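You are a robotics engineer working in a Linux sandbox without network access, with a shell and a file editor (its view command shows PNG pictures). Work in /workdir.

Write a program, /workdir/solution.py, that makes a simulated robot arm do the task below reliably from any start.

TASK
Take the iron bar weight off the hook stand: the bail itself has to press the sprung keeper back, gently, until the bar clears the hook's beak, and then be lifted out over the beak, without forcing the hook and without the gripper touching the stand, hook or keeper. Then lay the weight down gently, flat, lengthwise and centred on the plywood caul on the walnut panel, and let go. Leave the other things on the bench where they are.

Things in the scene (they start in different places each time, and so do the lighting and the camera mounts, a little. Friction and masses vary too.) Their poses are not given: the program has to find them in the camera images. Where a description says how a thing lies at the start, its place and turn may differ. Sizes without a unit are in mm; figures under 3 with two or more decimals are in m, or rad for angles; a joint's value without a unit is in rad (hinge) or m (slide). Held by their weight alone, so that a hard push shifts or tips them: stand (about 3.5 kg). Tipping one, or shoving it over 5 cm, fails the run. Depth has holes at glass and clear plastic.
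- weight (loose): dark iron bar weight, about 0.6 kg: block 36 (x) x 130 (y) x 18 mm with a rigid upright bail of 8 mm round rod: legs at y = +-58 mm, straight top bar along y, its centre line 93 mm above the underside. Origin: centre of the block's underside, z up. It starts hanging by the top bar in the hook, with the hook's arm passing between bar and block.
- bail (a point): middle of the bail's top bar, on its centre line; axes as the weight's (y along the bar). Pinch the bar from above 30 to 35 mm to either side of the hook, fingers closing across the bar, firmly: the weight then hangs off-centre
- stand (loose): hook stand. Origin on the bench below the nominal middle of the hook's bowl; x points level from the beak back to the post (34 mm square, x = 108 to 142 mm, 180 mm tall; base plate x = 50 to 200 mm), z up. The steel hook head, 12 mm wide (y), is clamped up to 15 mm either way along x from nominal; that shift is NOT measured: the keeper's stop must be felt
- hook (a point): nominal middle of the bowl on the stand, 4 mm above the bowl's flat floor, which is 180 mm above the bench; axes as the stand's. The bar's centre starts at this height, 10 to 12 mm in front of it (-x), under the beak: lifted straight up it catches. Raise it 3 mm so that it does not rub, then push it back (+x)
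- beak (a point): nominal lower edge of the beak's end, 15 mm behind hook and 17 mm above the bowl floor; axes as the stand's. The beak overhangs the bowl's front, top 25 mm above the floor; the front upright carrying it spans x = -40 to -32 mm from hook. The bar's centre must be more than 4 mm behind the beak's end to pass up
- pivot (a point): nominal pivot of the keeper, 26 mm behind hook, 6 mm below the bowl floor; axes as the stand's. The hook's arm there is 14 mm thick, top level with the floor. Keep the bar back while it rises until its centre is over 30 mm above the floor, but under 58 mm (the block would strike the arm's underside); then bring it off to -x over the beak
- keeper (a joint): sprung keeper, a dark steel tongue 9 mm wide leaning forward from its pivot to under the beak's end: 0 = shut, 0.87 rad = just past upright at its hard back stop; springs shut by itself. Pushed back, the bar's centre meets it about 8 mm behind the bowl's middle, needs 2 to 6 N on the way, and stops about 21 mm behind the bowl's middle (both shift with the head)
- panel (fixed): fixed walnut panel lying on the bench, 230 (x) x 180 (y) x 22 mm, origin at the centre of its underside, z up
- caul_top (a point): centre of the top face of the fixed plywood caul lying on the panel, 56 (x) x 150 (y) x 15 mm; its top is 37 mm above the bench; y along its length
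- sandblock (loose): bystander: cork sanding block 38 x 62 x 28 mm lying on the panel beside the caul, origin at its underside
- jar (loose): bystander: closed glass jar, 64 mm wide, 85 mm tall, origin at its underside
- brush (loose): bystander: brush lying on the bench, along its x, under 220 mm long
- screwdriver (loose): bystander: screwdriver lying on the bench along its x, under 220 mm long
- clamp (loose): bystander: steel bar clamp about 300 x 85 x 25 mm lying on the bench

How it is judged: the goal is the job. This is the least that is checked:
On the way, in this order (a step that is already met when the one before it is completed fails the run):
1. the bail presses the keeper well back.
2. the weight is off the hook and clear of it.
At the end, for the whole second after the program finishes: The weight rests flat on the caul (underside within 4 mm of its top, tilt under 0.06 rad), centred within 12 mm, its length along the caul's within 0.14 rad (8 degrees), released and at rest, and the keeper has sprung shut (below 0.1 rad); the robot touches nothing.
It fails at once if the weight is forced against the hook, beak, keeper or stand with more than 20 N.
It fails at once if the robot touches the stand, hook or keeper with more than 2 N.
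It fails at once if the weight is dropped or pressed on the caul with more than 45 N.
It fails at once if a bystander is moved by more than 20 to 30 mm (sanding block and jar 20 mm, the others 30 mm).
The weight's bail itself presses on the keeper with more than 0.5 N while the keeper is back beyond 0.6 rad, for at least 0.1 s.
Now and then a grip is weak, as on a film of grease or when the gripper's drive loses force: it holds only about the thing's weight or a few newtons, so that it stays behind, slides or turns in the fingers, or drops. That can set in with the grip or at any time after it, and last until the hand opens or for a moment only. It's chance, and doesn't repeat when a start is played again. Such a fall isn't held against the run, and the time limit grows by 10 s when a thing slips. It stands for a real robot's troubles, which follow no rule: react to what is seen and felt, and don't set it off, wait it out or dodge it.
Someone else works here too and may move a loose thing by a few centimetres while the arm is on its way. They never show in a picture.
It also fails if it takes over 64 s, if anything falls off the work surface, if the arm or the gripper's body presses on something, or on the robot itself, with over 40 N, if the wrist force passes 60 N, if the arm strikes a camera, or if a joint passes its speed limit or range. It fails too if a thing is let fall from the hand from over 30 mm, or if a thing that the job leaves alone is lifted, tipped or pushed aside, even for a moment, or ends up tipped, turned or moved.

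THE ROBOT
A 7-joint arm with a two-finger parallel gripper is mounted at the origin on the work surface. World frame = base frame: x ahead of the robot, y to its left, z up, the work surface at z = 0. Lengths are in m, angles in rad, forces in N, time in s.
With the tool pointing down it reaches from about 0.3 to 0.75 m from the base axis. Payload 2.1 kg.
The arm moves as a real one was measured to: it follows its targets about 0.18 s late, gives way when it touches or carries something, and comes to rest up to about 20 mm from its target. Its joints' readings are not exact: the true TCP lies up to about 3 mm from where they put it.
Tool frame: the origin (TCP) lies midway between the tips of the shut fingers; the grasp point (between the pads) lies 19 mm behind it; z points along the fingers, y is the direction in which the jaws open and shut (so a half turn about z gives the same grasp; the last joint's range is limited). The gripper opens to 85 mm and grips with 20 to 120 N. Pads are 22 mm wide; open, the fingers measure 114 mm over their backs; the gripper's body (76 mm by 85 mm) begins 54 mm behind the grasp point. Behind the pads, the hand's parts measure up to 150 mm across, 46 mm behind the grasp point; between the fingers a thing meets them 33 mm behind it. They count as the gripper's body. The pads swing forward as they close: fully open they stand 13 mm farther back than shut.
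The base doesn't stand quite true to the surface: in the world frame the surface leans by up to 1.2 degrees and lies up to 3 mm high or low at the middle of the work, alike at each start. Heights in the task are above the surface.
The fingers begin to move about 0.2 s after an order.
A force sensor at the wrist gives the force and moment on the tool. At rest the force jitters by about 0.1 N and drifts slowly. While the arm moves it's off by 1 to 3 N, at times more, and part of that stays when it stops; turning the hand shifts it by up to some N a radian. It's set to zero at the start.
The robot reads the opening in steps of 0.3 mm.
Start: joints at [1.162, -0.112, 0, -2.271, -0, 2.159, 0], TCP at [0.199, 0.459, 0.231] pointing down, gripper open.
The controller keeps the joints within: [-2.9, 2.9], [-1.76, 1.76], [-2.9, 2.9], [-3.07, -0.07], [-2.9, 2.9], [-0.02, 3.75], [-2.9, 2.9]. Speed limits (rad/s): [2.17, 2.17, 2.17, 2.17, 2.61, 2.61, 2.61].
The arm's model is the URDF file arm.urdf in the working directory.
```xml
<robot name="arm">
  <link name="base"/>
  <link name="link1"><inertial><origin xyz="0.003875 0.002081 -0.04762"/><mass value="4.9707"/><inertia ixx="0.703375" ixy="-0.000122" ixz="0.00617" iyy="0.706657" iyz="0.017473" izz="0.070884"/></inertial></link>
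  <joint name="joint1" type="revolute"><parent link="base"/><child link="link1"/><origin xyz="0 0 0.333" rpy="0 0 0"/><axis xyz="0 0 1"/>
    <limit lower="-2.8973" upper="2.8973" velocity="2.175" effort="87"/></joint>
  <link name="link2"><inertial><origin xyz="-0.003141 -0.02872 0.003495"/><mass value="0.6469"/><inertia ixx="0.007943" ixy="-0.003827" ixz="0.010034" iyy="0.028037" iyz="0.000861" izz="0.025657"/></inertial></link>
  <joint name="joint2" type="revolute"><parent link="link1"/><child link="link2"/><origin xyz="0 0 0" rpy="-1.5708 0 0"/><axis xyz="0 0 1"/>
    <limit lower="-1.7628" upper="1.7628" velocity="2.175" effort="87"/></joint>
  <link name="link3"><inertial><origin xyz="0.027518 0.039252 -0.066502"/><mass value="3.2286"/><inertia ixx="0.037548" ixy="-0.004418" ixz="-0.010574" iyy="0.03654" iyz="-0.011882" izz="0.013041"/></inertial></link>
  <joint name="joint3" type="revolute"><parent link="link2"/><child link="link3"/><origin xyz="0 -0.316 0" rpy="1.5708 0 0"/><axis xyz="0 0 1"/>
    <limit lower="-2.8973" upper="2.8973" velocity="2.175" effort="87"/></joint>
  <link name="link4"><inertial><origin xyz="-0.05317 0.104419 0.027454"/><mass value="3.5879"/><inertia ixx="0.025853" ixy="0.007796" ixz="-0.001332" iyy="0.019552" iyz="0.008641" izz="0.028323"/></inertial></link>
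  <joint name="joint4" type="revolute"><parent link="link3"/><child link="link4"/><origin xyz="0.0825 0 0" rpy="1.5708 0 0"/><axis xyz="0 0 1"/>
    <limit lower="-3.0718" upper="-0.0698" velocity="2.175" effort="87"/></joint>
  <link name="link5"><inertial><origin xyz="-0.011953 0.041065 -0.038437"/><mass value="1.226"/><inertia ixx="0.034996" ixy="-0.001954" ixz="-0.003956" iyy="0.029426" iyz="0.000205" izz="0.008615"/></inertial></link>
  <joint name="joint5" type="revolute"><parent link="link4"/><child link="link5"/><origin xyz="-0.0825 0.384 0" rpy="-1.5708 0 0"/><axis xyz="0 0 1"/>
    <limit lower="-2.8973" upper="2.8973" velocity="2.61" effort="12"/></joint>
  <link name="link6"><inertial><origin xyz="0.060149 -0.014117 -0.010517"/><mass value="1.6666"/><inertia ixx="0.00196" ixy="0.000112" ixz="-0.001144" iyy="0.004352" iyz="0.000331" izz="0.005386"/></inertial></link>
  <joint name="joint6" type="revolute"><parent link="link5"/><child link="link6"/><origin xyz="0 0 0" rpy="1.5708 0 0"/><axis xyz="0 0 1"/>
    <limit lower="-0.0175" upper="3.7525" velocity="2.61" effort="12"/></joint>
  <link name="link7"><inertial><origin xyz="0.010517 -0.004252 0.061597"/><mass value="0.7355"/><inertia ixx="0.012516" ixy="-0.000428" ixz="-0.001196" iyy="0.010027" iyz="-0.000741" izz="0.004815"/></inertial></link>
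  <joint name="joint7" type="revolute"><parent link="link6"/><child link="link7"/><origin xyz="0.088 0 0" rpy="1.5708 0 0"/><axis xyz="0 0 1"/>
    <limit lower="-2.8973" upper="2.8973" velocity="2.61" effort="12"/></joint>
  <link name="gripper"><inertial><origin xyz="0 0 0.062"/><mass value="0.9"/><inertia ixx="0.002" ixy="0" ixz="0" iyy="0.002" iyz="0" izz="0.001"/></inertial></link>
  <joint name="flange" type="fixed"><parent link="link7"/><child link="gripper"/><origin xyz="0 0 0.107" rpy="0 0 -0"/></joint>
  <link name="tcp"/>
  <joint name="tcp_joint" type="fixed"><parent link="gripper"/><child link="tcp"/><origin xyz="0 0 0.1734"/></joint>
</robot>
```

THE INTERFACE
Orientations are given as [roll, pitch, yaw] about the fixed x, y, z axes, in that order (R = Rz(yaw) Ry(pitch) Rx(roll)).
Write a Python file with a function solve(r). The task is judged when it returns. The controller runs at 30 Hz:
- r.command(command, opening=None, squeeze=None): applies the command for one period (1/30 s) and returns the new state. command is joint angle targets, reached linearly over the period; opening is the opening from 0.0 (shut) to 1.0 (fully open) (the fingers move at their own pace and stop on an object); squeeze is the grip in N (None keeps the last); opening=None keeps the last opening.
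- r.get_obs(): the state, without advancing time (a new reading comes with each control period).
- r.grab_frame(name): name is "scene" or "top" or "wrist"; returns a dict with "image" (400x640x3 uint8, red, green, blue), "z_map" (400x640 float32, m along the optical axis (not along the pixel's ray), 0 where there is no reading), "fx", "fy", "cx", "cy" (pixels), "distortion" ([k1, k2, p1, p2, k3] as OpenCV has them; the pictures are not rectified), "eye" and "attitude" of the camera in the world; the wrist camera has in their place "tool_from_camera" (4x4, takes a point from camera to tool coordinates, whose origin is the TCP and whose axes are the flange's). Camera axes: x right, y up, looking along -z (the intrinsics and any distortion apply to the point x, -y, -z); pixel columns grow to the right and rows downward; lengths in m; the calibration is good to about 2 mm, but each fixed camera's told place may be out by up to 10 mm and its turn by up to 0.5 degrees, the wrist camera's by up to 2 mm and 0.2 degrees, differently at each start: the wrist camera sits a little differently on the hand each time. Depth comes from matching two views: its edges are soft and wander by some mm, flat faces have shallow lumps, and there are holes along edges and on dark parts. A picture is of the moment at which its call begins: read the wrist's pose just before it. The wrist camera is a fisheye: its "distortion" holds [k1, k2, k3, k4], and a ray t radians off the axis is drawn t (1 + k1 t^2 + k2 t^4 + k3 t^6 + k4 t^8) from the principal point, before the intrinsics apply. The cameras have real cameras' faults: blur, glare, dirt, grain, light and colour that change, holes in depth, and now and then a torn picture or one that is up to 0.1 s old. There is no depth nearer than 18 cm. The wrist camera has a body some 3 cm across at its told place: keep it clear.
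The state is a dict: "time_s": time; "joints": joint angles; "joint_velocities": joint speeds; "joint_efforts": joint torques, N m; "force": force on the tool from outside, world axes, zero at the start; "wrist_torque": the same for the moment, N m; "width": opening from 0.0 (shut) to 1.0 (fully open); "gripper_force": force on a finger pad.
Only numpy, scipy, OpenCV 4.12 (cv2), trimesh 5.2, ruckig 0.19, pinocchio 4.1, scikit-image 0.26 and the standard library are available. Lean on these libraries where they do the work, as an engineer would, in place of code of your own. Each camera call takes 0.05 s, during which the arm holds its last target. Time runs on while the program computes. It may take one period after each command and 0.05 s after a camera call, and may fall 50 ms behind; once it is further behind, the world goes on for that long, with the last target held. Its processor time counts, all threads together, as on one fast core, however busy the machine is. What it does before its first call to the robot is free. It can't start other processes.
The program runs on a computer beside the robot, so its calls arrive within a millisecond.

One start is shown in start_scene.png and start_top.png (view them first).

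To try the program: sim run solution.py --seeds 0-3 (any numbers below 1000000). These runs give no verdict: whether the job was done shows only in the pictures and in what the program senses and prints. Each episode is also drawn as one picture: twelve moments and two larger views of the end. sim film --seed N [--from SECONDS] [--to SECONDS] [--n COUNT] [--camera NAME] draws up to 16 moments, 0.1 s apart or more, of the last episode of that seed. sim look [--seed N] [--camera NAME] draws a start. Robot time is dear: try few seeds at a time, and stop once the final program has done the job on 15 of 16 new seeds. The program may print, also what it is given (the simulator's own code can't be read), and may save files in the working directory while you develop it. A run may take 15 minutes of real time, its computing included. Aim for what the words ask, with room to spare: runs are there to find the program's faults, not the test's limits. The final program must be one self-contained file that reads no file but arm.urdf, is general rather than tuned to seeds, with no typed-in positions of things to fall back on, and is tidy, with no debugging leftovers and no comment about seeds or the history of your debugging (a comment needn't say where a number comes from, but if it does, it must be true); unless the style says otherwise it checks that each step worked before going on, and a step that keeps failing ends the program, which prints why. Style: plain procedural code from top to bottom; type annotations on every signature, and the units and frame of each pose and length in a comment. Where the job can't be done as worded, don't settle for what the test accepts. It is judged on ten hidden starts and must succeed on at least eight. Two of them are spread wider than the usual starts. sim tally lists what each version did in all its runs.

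View /workdir/start_scene.png

View /workdir/start_top.png

```bash
cd /workdir; ls -la; sim --help; sim run --help; sim film --help; sim look --help; nproc; python3 -c "import matplotlib"
```

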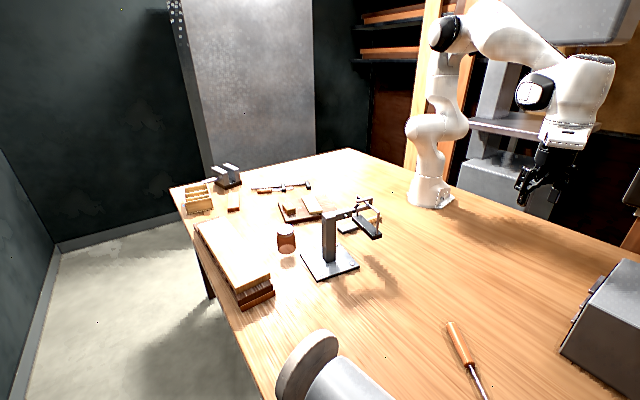

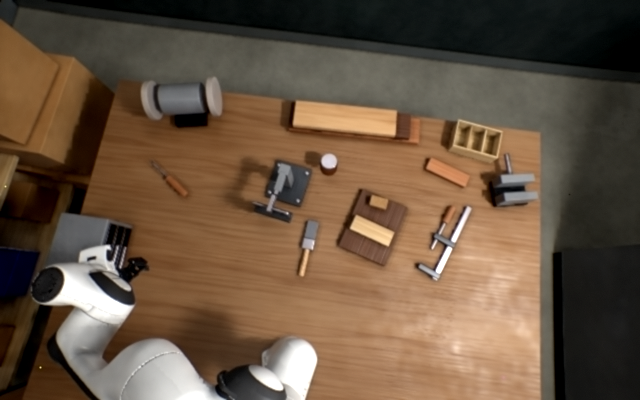

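```text
total 640
drwxr-xr-x  3 agent agent   4096 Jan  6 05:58 .
drwxr-xr-x 23 root  root    4096 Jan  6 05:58 ..
-rw-r--r--  1 agent agent   3563 Jan  1  1970 arm.urdf
drwxr-xr-x  2 agent agent   4096 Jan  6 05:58 pics
-rw-r--r--  1 agent agent 342378 Jan  1  1970 start_scene.png
-rw-r--r--  1 agent agent 293374 Jan  1  1970 start_top.png
usage: sim [-h] {run,look,film,tally} ...

positional arguments:
  {run,look,film,tally}

options:
  -h, --help            show this help message and exit
usage: sim run [-h] [--seeds SEEDS] [--film] program

positional arguments:
  program

options:
  -h, --help     show this help message and exit
  --seeds SEEDS
  --film
usage: sim film [-h] [--seed SEED] [--from START] [--to STOP] [--n N]
                [--camera CAMERA]

options:
  -h, --help       show this help message and exit
  --seed SEED
  --from START
  --to STOP
  --n N
  --camera CAMERA
usage: sim look [-h] [--seed SEED] [--camera CAMERA]

options:
  -h, --help       show this help message and exit
  --seed SEED
  --camera CAMERA
4
Traceback (most recent call last):
  File "<string>", line 1, in <module>
    import matplotlib
ModuleNotFoundError: No module named 'matplotlib'
```

```bash
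cd /workdir; mkdir -p data; cat > cap0.py <<'E'
import pickle, numpy as np, os
def solve(r):
    d={'obs':r.get_obs()}
    for n in ('scene','top','wrist'):
        d[n]=r.grab_frame(n)
    k=len([f for f in os.listdir('data') if f.startswith('s')])
    tag=int(abs(d['top']['eye'][0])*1e7)%100000
    pickle.dump(d,open(f'data/s_{tag}.pkl','wb'))
    print(tag)
    np.set_printoptions(precision=4,suppress=True)
    print(d['obs'])
    for n in ('scene','top','wrist'):
        print(n,{k:v for k,v in d[n].items() if k not in('image','z_map')})
E
time sim run cap0.py --seeds 0-5; ls data pics
```

```text
seed 0: ran (1.54 s, 0.09 s of it while the program computed)
  peaks (forces smoothed over 0.04 s; joint_speed as a share of its limit): {'wrist_N': 0.03, 'joint_speed': 0.0}
  printed:
    4865
    {'time_s': 0.0, 'joints': array([ 1.162 , -0.106 ,  0.    , -2.2708,  0.    ,  2.1593,  0.    ]), 'joint_velocities': array([-0.0017, -0.0006, -0.0016, -0.0004,  0.0005,  0.0025,  0.0002]), 'joint_efforts': array([  0.2144, -27.1537,   0.1344,  22.9353,   0.5776,   2.6008,
             0.0357]), 'force': array([0., 0., 0.]), 'wrist_torque': array([-0.004 , -0.0026, -0.0061]), 'gripper_force': 0.0, 'width': 0.9999999999999999}
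    scene {'fx': 276.77777777777777, 'fy': 276.77777777777777, 'cx': 319.5, 'cy': 199.5, 'distortion': array([0.0016, 0.    , 0.    , 0.    , 0.    ]), 'eye': array([0.9858, 0.6726, 0.6373]), 'attitude': array([ 1.029 , -0.0043,  2.571 ])}
    top {'fx': 354.7666666666667, 'fy': 354.7666666666667, 'cx': 319.5, 'cy': 199.5, 'distortion': array([-0.05,  0.06,  0.  ,  0.  ,  0.  ]), 'eye': array([ 0.2805, -0.0585,  1.2579]), 'attitude': array([ 0.2285,  0.0057, -1.5981])}
    wrist {'fx': 419.3, 'fy': 419.0, 'cx': 319.5, 'cy': 199.5, 'distortion': array([-0.012,  0.   ,  0.   ,  0.   ]), 'tool_from_camera': array([[ 0.0003, -0.9569, -0.2903, -0.0742],
           [-1.    , -0.0003,  0.    ,  0.0217],
           [-0.0001,  0.2903, -0.9569, -0.1429],
           [ 0.    ,  0.    ,  0.    ,  1.    ]])}
seed 1: ran (1.56 s, 0.11 s of it while the program computed)
  peaks (forces smoothed over 0.04 s; joint_speed as a share of its limit): {'wrist_N': 0.03, 'joint_speed': 0.0}
  printed:
    78529
    {'time_s': 0.0, 'joints': array([ 1.162 , -0.106 ,  0.    , -2.2708,  0.    ,  2.1593, -0.    ]), 'joint_velocities': array([-0.0014,  0.    ,  0.0016,  0.001 ,  0.0007,  0.0012,  0.0007]), 'joint_efforts': array([  0.2157, -27.1445,   0.1388,  22.9462,   0.5858,   2.6043,
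             0.0356]), 'force': array([0., 0., 0.]), 'wrist_torque': array([ 0.006 , -0.0137,  0.0041]), 'gripper_force': 0.0, 'width': 0.9999999999999999}
    scene {'fx': 276.77777777777777, 'fy': 276.77777777777777, 'cx': 319.5, 'cy': 199.5, 'distortion': array([0.0016, 0.    , 0.    , 0.    , 0.    ]), 'eye': array([0.9907, 0.6525, 0.5951]), 'attitude': array([1.0444, 0.    , 2.5511])}
    top {'fx': 354.7666666666667, 'fy': 354.7666666666667, 'cx': 319.5, 'cy': 199.5, 'distortion': array([-0.05,  0.06,  0.  ,  0.  ,  0.  ]), 'eye': array([ 0.2579, -0.0465,  1.2756]), 'attitude': array([ 0.2362,  0.0157, -1.6095])}
    wrist {'fx': 419.3, 'fy': 419.0, 'cx': 319.5, 'cy': 199.5, 'distortion': array([-0.012,  0.   ,  0.   ,  0.   ]), 'tool_from_camera': array([[ 0.0003, -0.9569, -0.2903, -0.0742],
           [-1.    , -0.0003,  0.    ,  0.0217],
           [-0.0001,  0.2903, -0.9569, -0.1429],
           [ 0.    ,  0.    ,  0.    ,  1.    ]])}
seed 2: ran (1.57 s, 0.12 s of it while the program computed)
  peaks (forces smoothed over 0.04 s; joint_speed as a share of its limit): {'wrist_N': 0.03, 'joint_speed': 0.0}
  printed:
    26886
    {'time_s': 0.0, 'joints': array([ 1.162 , -0.106 ,  0.    , -2.2708, -0.    ,  2.1593,  0.    ]), 'joint_velocities': array([ 0.001 ,  0.0007,  0.0008, -0.0017,  0.0005,  0.0004,  0.0002]), 'joint_efforts': array([  0.2142, -27.153 ,   0.125 ,  22.9351,   0.5801,   2.6014,
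             0.0257]), 'force': array([0., 0., 0.]), 'wrist_torque': array([ 0.0015,  0.0079, -0.0043]), 'gripper_force': 0.0, 'width': 0.9999999999999999}
    scene {'fx': 276.77777777777777, 'fy': 276.77777777777777, 'cx': 319.5, 'cy': 199.5, 'distortion': array([0.0016, 0.    , 0.    , 0.    , 0.    ]), 'eye': array([1.004 , 0.682 , 0.6193]), 'attitude': array([1.0436, 0.0284, 2.563 ])}
    top {'fx': 354.7666666666667, 'fy': 354.7666666666667, 'cx': 319.5, 'cy': 199.5, 'distortion': array([-0.05,  0.06,  0.  ,  0.  ,  0.  ]), 'eye': array([ 0.2727, -0.0315,  1.2856]), 'attitude': array([ 0.2347,  0.0024, -1.67  ])}
    wrist {'fx': 419.3, 'fy': 419.0, 'cx': 319.5, 'cy': 199.5, 'distortion': array([-0.012,  0.   ,  0.   ,  0.   ]), 'tool_from_camera': array([[ 0.0003, -0.9569, -0.2903, -0.0742],
           [-1.    , -0.0003,  0.    ,  0.0217],
           [-0.0001,  0.2903, -0.9569, -0.1429],
           [ 0.    ,  0.    ,  0.    ,  1.    ]])}
seed 3: ran (1.55 s, 0.1 s of it while the program computed)
  peaks (forces smoothed over 0.04 s; joint_speed as a share of its limit): {'wrist_N': 0.03, 'joint_speed': 0.0}
  printed:
    52518
    {'time_s': 0.0, 'joints': array([ 1.162 , -0.106 , -0.    , -2.2708,  0.    ,  2.1593,  0.    ]), 'joint_velocities': array([ 0.0002,  0.001 , -0.0005, -0.0013, -0.0003, -0.0011, -0.    ]), 'joint_efforts': array([  0.2236, -27.149 ,   0.1298,  22.9267,   0.5798,   2.6068,
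             0.0375]), 'force': array([0., 0., 0.]), 'wrist_torque': array([-0.004 , -0.0055, -0.0085]), 'gripper_force': 0.0, 'width': 0.9999999999999999}
    scene {'fx': 276.77777777777777, 'fy': 276.77777777777777, 'cx': 319.5, 'cy': 199.5, 'distortion': array([0.0016, 0.    , 0.    , 0.    , 0.    ]), 'eye': array([1.0045, 0.6675, 0.6209]), 'attitude': array([1.0402, 0.0154, 2.563 ])}
    top {'fx': 354.7666666666667, 'fy': 354.7666666666667, 'cx': 319.5, 'cy': 199.5, 'distortion': array([-0.05,  0.06,  0.  ,  0.  ,  0.  ]), 'eye': array([ 0.2853, -0.048 ,  1.2857]), 'attitude': array([ 0.2021,  0.0062, -1.5476])}
    wrist {'fx': 419.3, 'fy': 419.0, 'cx': 319.5, 'cy': 199.5, 'distortion': array([-0.012,  0.   ,  0.   ,  0.   ]), 'tool_from_camera': array([[ 0.0003, -0.9569, -0.2903, -0.0742],
           [-1.    , -0.0003,  0.    ,  0.0217],
           [-0.0001,  0.2903, -0.9569, -0.1429],
           [ 0.    ,  0.    ,  0.    ,  1.    ]])}
seed 4: ran (1.45 s)
  peaks (forces smoothed over 0.04 s; joint_speed as a share of its limit): {'wrist_N': 0.03, 'joint_speed': 0.0}
  printed:
    97127
    {'time_s': 0.0, 'joints': array([ 1.162 , -0.106 ,  0.    , -2.2708,  0.    ,  2.1593, -0.    ]), 'joint_velocities': array([-0.0005, -0.0006, -0.001 , -0.    ,  0.0003, -0.0004, -0.    ]), 'joint_efforts': array([  0.2176, -27.1605,   0.1265,  22.9368,   0.5756,   2.6136,
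             0.0235]), 'force': array([0., 0., 0.]), 'wrist_torque': array([ 0.0157, -0.0113,  0.0169]), 'gripper_force': 0.0, 'width': 0.9999999999999999}
    scene {'fx': 276.77777777777777, 'fy': 276.77777777777777, 'cx': 319.5, 'cy': 199.5, 'distortion': array([0.0016, 0.    , 0.    , 0.    , 0.    ]), 'eye': array([1.0016, 0.6914, 0.624 ]), 'attitude': array([1.0579, 0.0123, 2.542 ])}
    top {'fx': 354.7666666666667, 'fy': 354.7666666666667, 'cx': 319.5, 'cy': 199.5, 'distortion': array([-0.05,  0.06,  0.  ,  0.  ,  0.  ]), 'eye': array([ 0.2597, -0.0602,  1.2772]), 'attitude': array([ 0.2376, -0.0012, -1.4899])}
    wrist {'fx': 419.3, 'fy': 419.0, 'cx': 319.5, 'cy': 199.5, 'distortion': array([-0.012,  0.   ,  0.   ,  0.   ]), 'tool_from_camera': array([[ 0.0003, -0.9569, -0.2903, -0.0742],
           [-1.    , -0.0003,  0.    ,  0.0217],
           [-0.0001,  0.2903, -0.9569, -0.1429],
           [ 0.    ,  0.    ,  0.    ,  1.    ]])}
seed 5: ran (1.45 s)
  peaks (forces smoothed over 0.04 s; joint_speed as a share of its limit): {'wrist_N': 0.03, 'joint_speed': 0.0}
  printed:
    99789
    {'time_s': 0.0, 'joints': array([ 1.162 , -0.106 ,  0.    , -2.2708,  0.    ,  2.1593, -0.    ]), 'joint_velocities': array([-0.0008, -0.0014,  0.0003, -0.0005,  0.0004, -0.0022, -0.001 ]), 'joint_efforts': array([  0.2214, -27.1627,   0.1349,  22.9225,   0.574 ,   2.5991,
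             0.0395]), 'force': array([0., 0., 0.]), 'wrist_torque': array([-0.0013,  0.0036,  0.0057]), 'gripper_force': 0.0, 'width': 0.9999999999999999}
    scene {'fx': 276.77777777777777, 'fy': 276.77777777777777, 'cx': 319.5, 'cy': 199.5, 'distortion': array([0.0016, 0.    , 0.    , 0.    , 0.    ]), 'eye': array([0.9942, 0.663 , 0.6216]), 'attitude': array([ 1.0526, -0.0147,  2.5979])}
    top {'fx': 354.7666666666667, 'fy': 354.7666666666667, 'cx': 319.5, 'cy': 199.5, 'distortion': array([-0.05,  0.06,  0.  ,  0.  ,  0.  ]), 'eye': array([ 0.27  , -0.0359,  1.2663]), 'attitude': array([ 0.2262,  0.0069, -1.676 ])}
    wrist {'fx': 419.3, 'fy': 419.0, 'cx': 319.5, 'cy': 199.5, 'distortion': array([-0.012,  0.   ,  0.   ,  0.   ]), 'tool_from_camera': array([[ 0.0003, -0.9569, -0.2903, -0.0742],
           [-1.    , -0.0003,  0.    ,  0.0217],
           [-0.0001,  0.2903, -0.9569, -0.1429],
           [ 0.    ,  0.    ,  0.    ,  1.    ]])}
6 run
data:
s_26886.pkl
s_4865.pkl
s_52518.pkl
s_78529.pkl
s_97127.pkl
s_99789.pkl

pics:

real	0m42.098s
user	0m0.033s
sys	0m0.024s
```

```bash
cd /workdir; cat > lib.py <<'E'
import numpy as np, cv2, pickle, glob
from scipy.spatial.transform import Rotation as Rot
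np.set_printoptions(precision=4,suppress=True,linewidth=160)
def K(f): return np.array([[f['fx'],0,f['cx']],[0,f['fy'],f['cy']],[0,0,1]])
def pose(f):
    T=np.eye(4);T[:3,:3]=Rot.from_euler('xyz',f['attitude']).as_matrix();T[:3,3]=f['eye'];return T@np.diag([1,-1,-1,1])
def cloud(f):
    u,v=np.meshgrid(np.arange(640.),np.arange(400.))
    p=cv2.undistortPoints(np.stack([u,v],-1).reshape(-1,1,2),K(f),f['distortion']).reshape(400,640,2)
    P=np.dstack([p,np.ones((400,640))])*f['z_map'][...,None]
    T=pose(f);return P@T[:3,:3].T+T[:3,3]
E
cat > v.py <<'E'
from lib import *
rows=[]
for t in [4865,78529,26886,52518,97127,99789]:
    d=pickle.load(open(f'data/s_{t}.pkl','rb'));f=d['top'];P=cloud(f)
    h=cv2.applyColorMap(np.clip((P[...,2]+.02)/.25*255,0,255).astype('uint8'),cv2.COLORMAP_TURBO);h[f['z_map']==0]=0
    rows.append(cv2.resize(np.hstack([f['image'][90:320,150:500,::-1],h[90:320,150:500]]),None,fx=2,fy=2,interpolation=cv2.INTER_NEAREST))
cv2.imwrite('a.png',np.vstack(rows[:3]));cv2.imwrite('b.png',np.vstack(rows[3:]))
cv2.imwrite('c.png',d['wrist']['image'][...,::-1])
E
python3 v.py; ls . pics
```

View /workdir/a.png

View /workdir/b.png

View /workdir/c.png

```text
.:
a.png
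arm.urdf
b.png
c.png
cap0.py
data
lib.py
pics
start_scene.png
start_top.png
v.py

pics:
```

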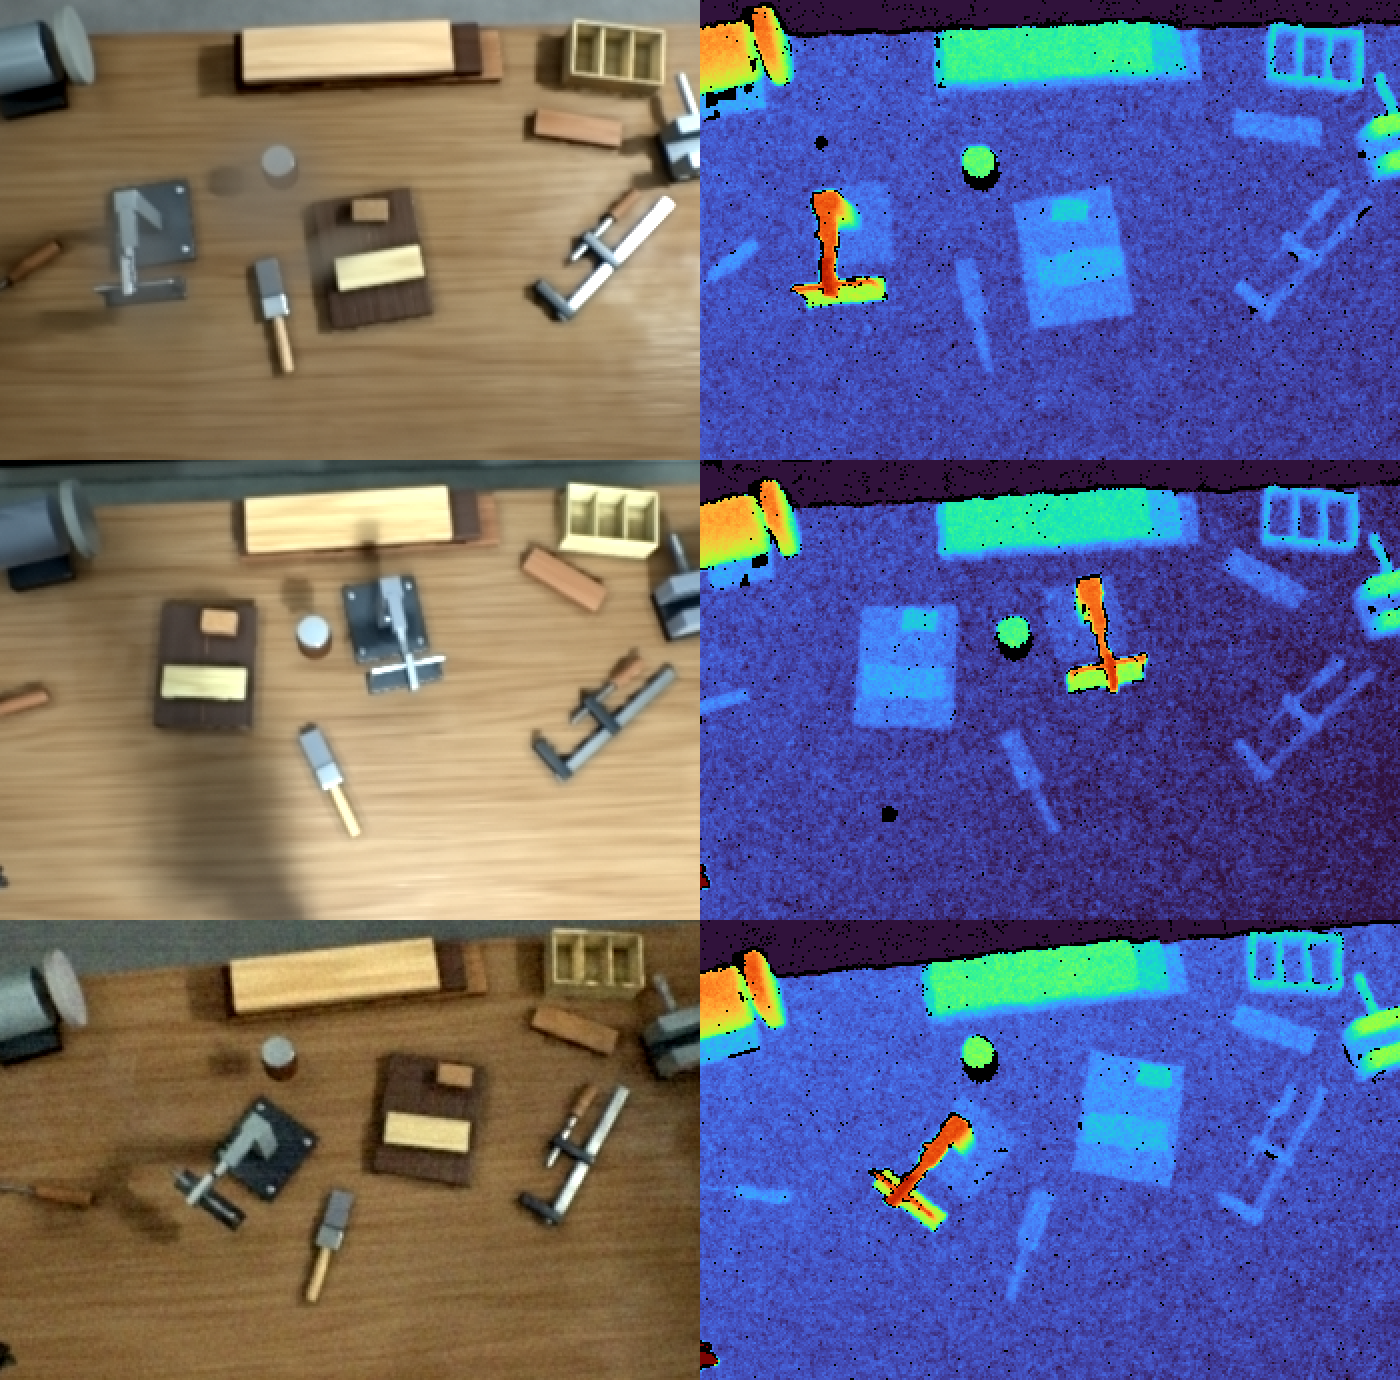

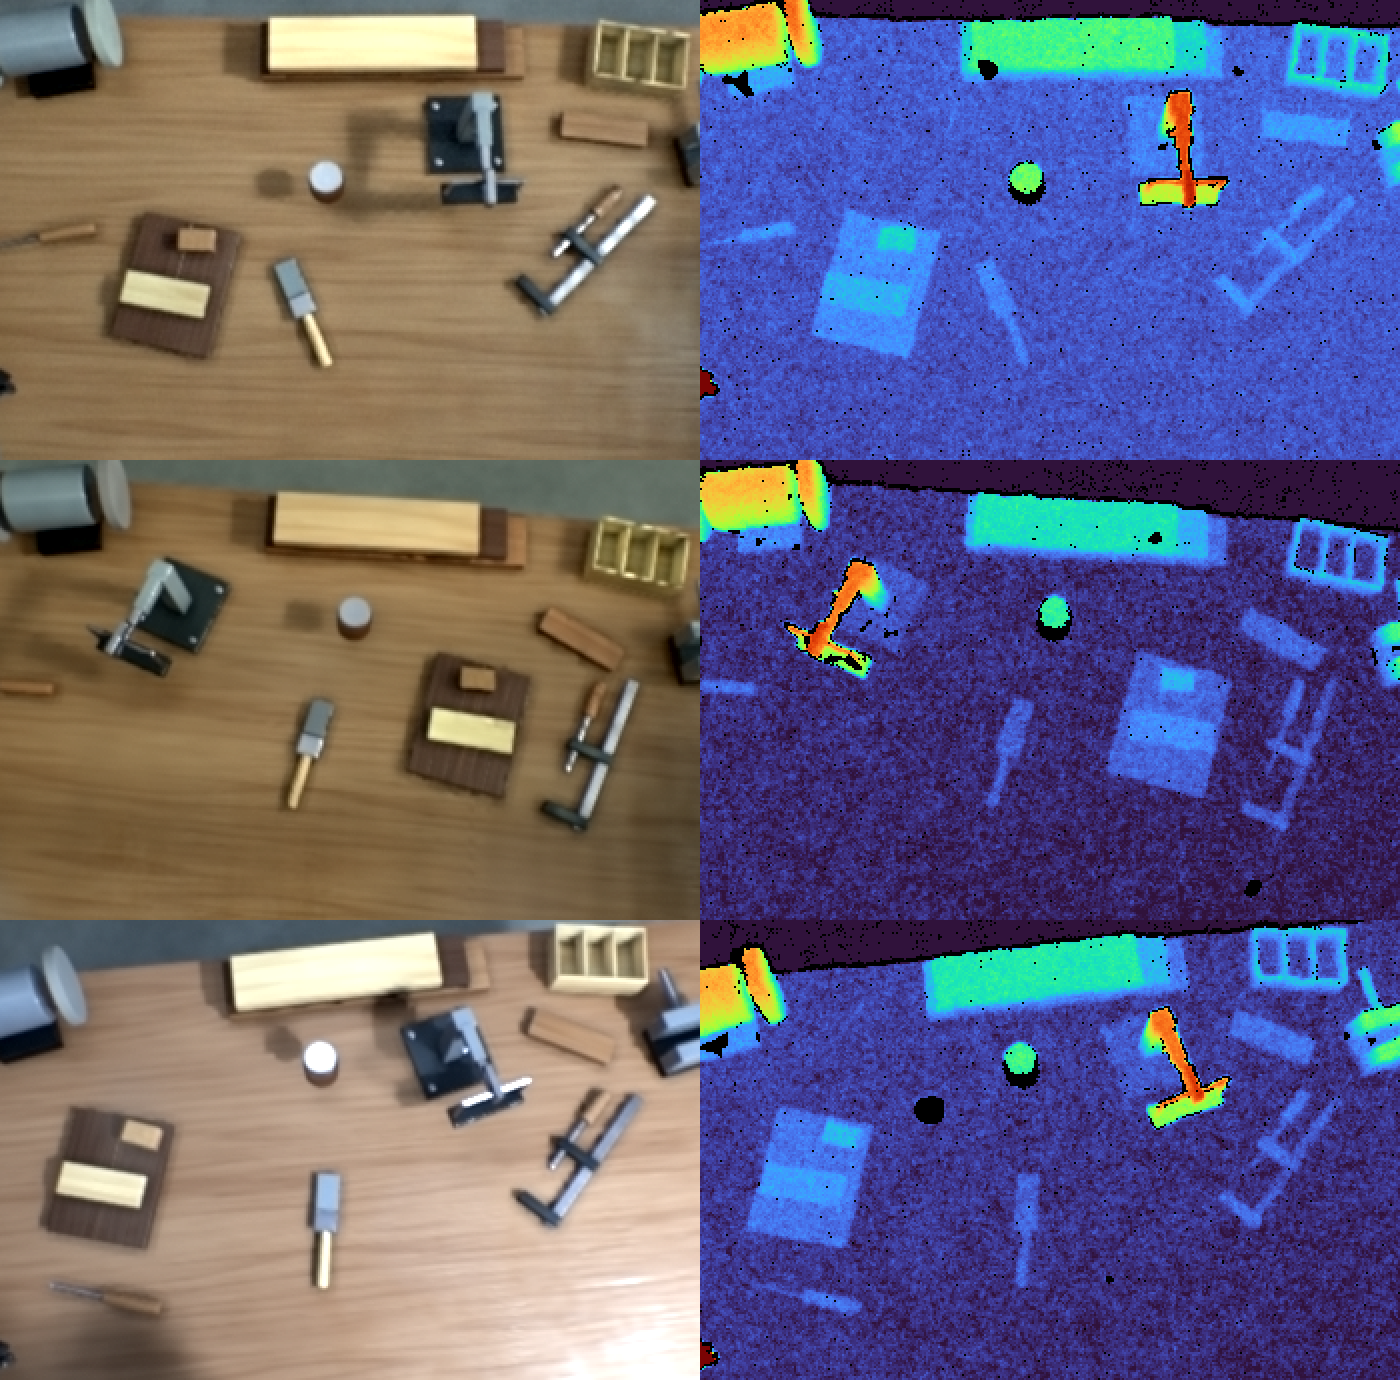

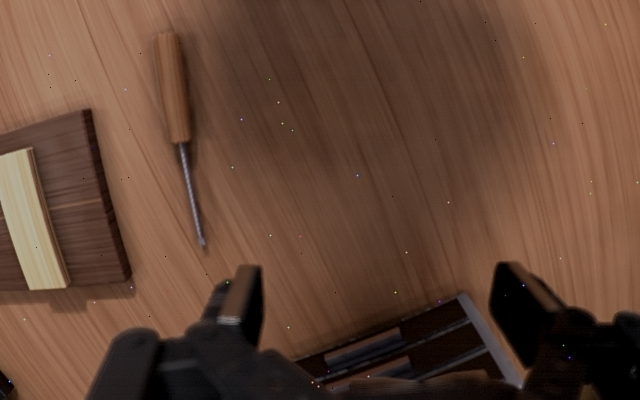

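```bash
cd /workdir; cat > base.py <<'E'
import numpy as np, cv2, pinocchio as pin, pickle
from scipy.spatial.transform import Rotation
np.set_printoptions(precision=4,suppress=True,linewidth=160)
MODEL=pin.buildModelFromUrdf('arm.urdf');DATA=MODEL.createData();TCP=MODEL.getFrameId('tcp')
def fk(q):
    pin.framesForwardKinematics(MODEL,DATA,q);return DATA.oMf[TCP].homogeneous.copy()
def jac(q): return pin.computeFrameJacobian(MODEL,DATA,q,TCP,pin.LOCAL_WORLD_ALIGNED)
def ik(T,q):
    q=q.copy()
    for i in range(60):
        C=fk(q);e=np.r_[T[:3,3]-C[:3,3],pin.log3(T[:3,:3]@C[:3,:3].T)]
        if np.linalg.norm(e)<1e-6:break
        J=jac(q);J[:,2]=0
        d=J.T@np.linalg.solve(J@J.T+1e-5*np.eye(6),e);q+=d*min(1,.3/np.abs(d).max())
    return q
def down(p,yaw):
    T=np.eye(4);T[:3,:3]=Rotation.from_euler('xyz',[np.pi,0,yaw]).as_matrix();T[:3,3]=p;return T
def K(f): return np.array([[f['fx'],0,f['cx']],[0,f['fy'],f['cy']],[0,0,1]])
def cloud(f):
    u,v=np.meshgrid(np.arange(640.),np.arange(400.));px=np.stack([u,v],-1).reshape(-1,1,2)
    if 'eye' in f:
        p=cv2.undistortPoints(px,K(f),f['distortion'])
        T=np.eye(4);T[:3,:3]=Rotation.from_euler('xyz',f['attitude']).as_matrix();T[:3,3]=f['eye']
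    else:
        p=cv2.fisheye.undistortPoints(px,K(f),f['distortion']);T=fk(f['q'])@f['tool_from_camera']
    T=T@np.diag([1,-1,-1,1])
    P=np.dstack([p.reshape(400,640,2),np.ones((400,640))])*f['z_map'][...,None]
    return P@T[:3,:3].T+T[:3,3]
def coarse(f):
    P=cloud(f)[f['z_map']>0];C=f['image'][f['z_map']>0]
    r=np.hypot(P[:,0],P[:,1]);m=(r>.25)&(r<.9)&(P[:,0]>.15);P=P[m];C=C[m]
    B=P[np.abs(P[:,2])<.04][::5];A=np.c_[B[:,:2],np.ones(len(B))];k=np.ones(len(B),bool)
    for tol in(.015,.01,.007,.006):
        pl=np.linalg.lstsq(A[k],B[k,2],rcond=None)[0];k=np.abs(A@pl-B[:,2])<tol
    h=P[:,2]-P[:,:2]@pl[:2]-pl[2]
    c=.005;ij=((P[:,:2]-[.1,-.9])/c).astype(int);H=np.full((170,360),-1.,'float32');o=np.argsort(h);H[ij[o,0],ij[o,1]]=h[o]
    g=np.arange(-32,33)*c;X,Y=np.meshgrid(g,g,indexing='ij')
    def match(parts,yaws):
        best=(-9,)
        for a in yaws:
            x=X*np.cos(a)+Y*np.sin(a);y=-X*np.sin(a)+Y*np.cos(a);s=0
            for fn,lo,hi in parts:
                k=fn(x,y).astype('float32');s=s+cv2.filter2D(((H>lo)&(H<hi)).astype('float32'),-1,k/k.sum())
            i=np.unravel_index(s.argmax(),s.shape)
            if s[i]>best[0]:best=(s[i],.1+(i[0]+.5)*c,-.9+(i[1]+.5)*c,a)
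        return np.array(best)
    st=match([(lambda x,y:(x>-.02)&(x<.14)&(abs(y)<.007),.16,.23),(lambda x,y:(abs(x)<.016)&(abs(y)<.062),.09,.22)],np.arange(-1.6,1.6,.08))
    pa=match([(lambda x,y:(abs(x)<.028)&(abs(y)<.075),.031,.048),(lambda x,y:(abs(x)>.033)&(abs(x)<.06)&(abs(y)<.085),.014,.031)],np.arange(-1.6,1.6,.08))
    return pl,st,pa
E
cat > t.py <<'E'
from base import *
import time
for t in [4865,78529,26886,52518,97127,99789]:
    d=pickle.load(open(f'data/s_{t}.pkl','rb'));t0=time.process_time();print(*coarse(d['top']),time.process_time()-t0)
E
python3 t.py
cat base.py > cap1.py; cat >> cap1.py <<'E'
def solve(r):
    log=[];fr=[]
    top=r.grab_frame('top');tag=int(abs(top['eye'][0])*1e7)%100000
    pl,st,pa=coarse(top)
    S={'q':r.get_obs()['joints'].copy()}
    def cmd(q,**k):
        o=r.command(q,**k);S['q']=q.copy();log.append((q.copy(),o))
    def go(T,dur,w=.8):
        q0=S['q'];q1=ik(T,q0);n=int(dur*30)
        for i in range(1,n+1):
            s=i/n;cmd(q0+(q1-q0)*(10*s**3-15*s**4+6*s**5))
        for i in range(int(w*30)):cmd(q1)
    def snap():
        q=r.get_obs()['joints'];f=r.grab_frame('wrist');f['q']=q;fr.append(f)
    go(down([pa[1],pa[2],.30],pa[3]+np.pi/2),3);snap()
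    go(down([pa[1],pa[2],.18],pa[3]+np.pi/2),1);snap()
    go(down([pa[1],pa[2],.30],pa[3]+np.pi/2),1,0)
    a=st[3];ex=np.array([np.cos(a),np.sin(a),0]);ey=np.array([-np.sin(a),np.cos(a),0]);p=np.array([st[1],st[2],.27])
    go(down(p+.032*ey,a+np.pi/2),2);snap();snap()
    go(down(p-.032*ey,a+np.pi/2),1);snap()
    p=p-.032*ey
    go(down(p+[0,0,.02],a+np.pi/2),3)
    go(down(p+[0,0,.02]+.03*ex,a+np.pi/2),3)
    go(down(p+.03*ex,a+np.pi/2),3)
    go(down(p,a+np.pi/2),3)
    pickle.dump(dict(log=log,fr=fr,c=(pl,st,pa)),open(f'data/w_{tag}.pkl','wb'))
E

```

```text
[ 0.0085  0.0047 -0.0037] [ 1.765   0.3175  0.7625 -1.2   ] [ 1.8405  0.4775 -0.1225  0.08  ] 2.813401104
[ 0.0082  0.0105 -0.01  ] [ 1.7691  0.5425 -0.1525  0.16  ] [ 1.8378  0.5675  0.2075 -0.08  ] 2.90930596
[ 0.0146  0.0044 -0.004 ] [ 1.7875  0.4725  0.1675 -0.72  ] [ 1.8481  0.5675 -0.2175 -0.24  ] 3.1881933919999987
[ 0.0098 -0.0028 -0.0002] [ 1.7065  0.5775 -0.2725  0.08  ] [ 1.8321  0.3975  0.2675 -0.16  ] 2.393090664999999
[ 0.0084  0.0029 -0.0156] [ 1.7011  0.2825  0.7725 -1.44  ] [ 1.8304  0.4875 -0.2775 -0.08  ] 2.9187650660000006
[ 0.0106  0.0031 -0.0131] [ 1.8095  0.3025  0.7675 -1.2   ] [ 1.8787  0.5175  0.3675 -0.24  ] 2.912172481999999
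```

```bash
cd /workdir; sed -i 's/(abs(y)<.062),.09,.22)\]/(abs(y)<.062),.09,.22),(lambda x,y:(x>.04)\&(x<.14)\&(abs(y)>.035)\&(abs(y)<.07),-2,.05)]/' base.py cap1.py; python3 t.py; sim run cap1.py --seeds 2-3
```

```text
[ 0.0085  0.0047 -0.0037] [2.7291 0.4375 0.2625 0.16  ] [ 1.8405  0.4775 -0.1225  0.08  ] 3.912979688
[ 0.0082  0.0105 -0.01  ] [ 2.7691  0.5425 -0.1525  0.16  ] [ 1.8378  0.5675  0.2075 -0.08  ] 3.3218552590000003
[ 0.0146  0.0044 -0.004 ] [ 2.7659  0.4725  0.1675 -0.72  ] [ 1.8481  0.5675 -0.2175 -0.24  ] 4.0518006159999995
[ 0.0098 -0.0028 -0.0002] [ 2.6994  0.5775 -0.2725  0.08  ] [ 1.8321  0.3975  0.2675 -0.16  ] 4.197718634000001
[ 0.0084  0.0029 -0.0156] [ 2.5015  0.5575  0.3225 -0.32  ] [ 1.8304  0.4875 -0.2775 -0.08  ] 3.4327896540000005
[ 0.0106  0.0031 -0.0131] [ 2.7111  0.5725 -0.3075  0.24  ] [ 1.8787  0.5175  0.3675 -0.24  ] 3.052184910000001
seed 2: ran (30.34 s, 2.34 s of it while the program computed)
  peaks (forces smoothed over 0.04 s; joint_speed as a share of its limit): {'wrist_N': 1.36, 'joint_speed': 0.44}
seed 3: ran (31.26 s, 3.26 s of it while the program computed)
  peaks (forces smoothed over 0.04 s; joint_speed as a share of its limit): {'wrist_N': 1.51, 'joint_speed': 0.44}
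seed 2 drawn, picture: /workdir/pics/film_8_2.png
seed 3 drawn, picture: /workdir/pics/film_8_3.png
2 run
```

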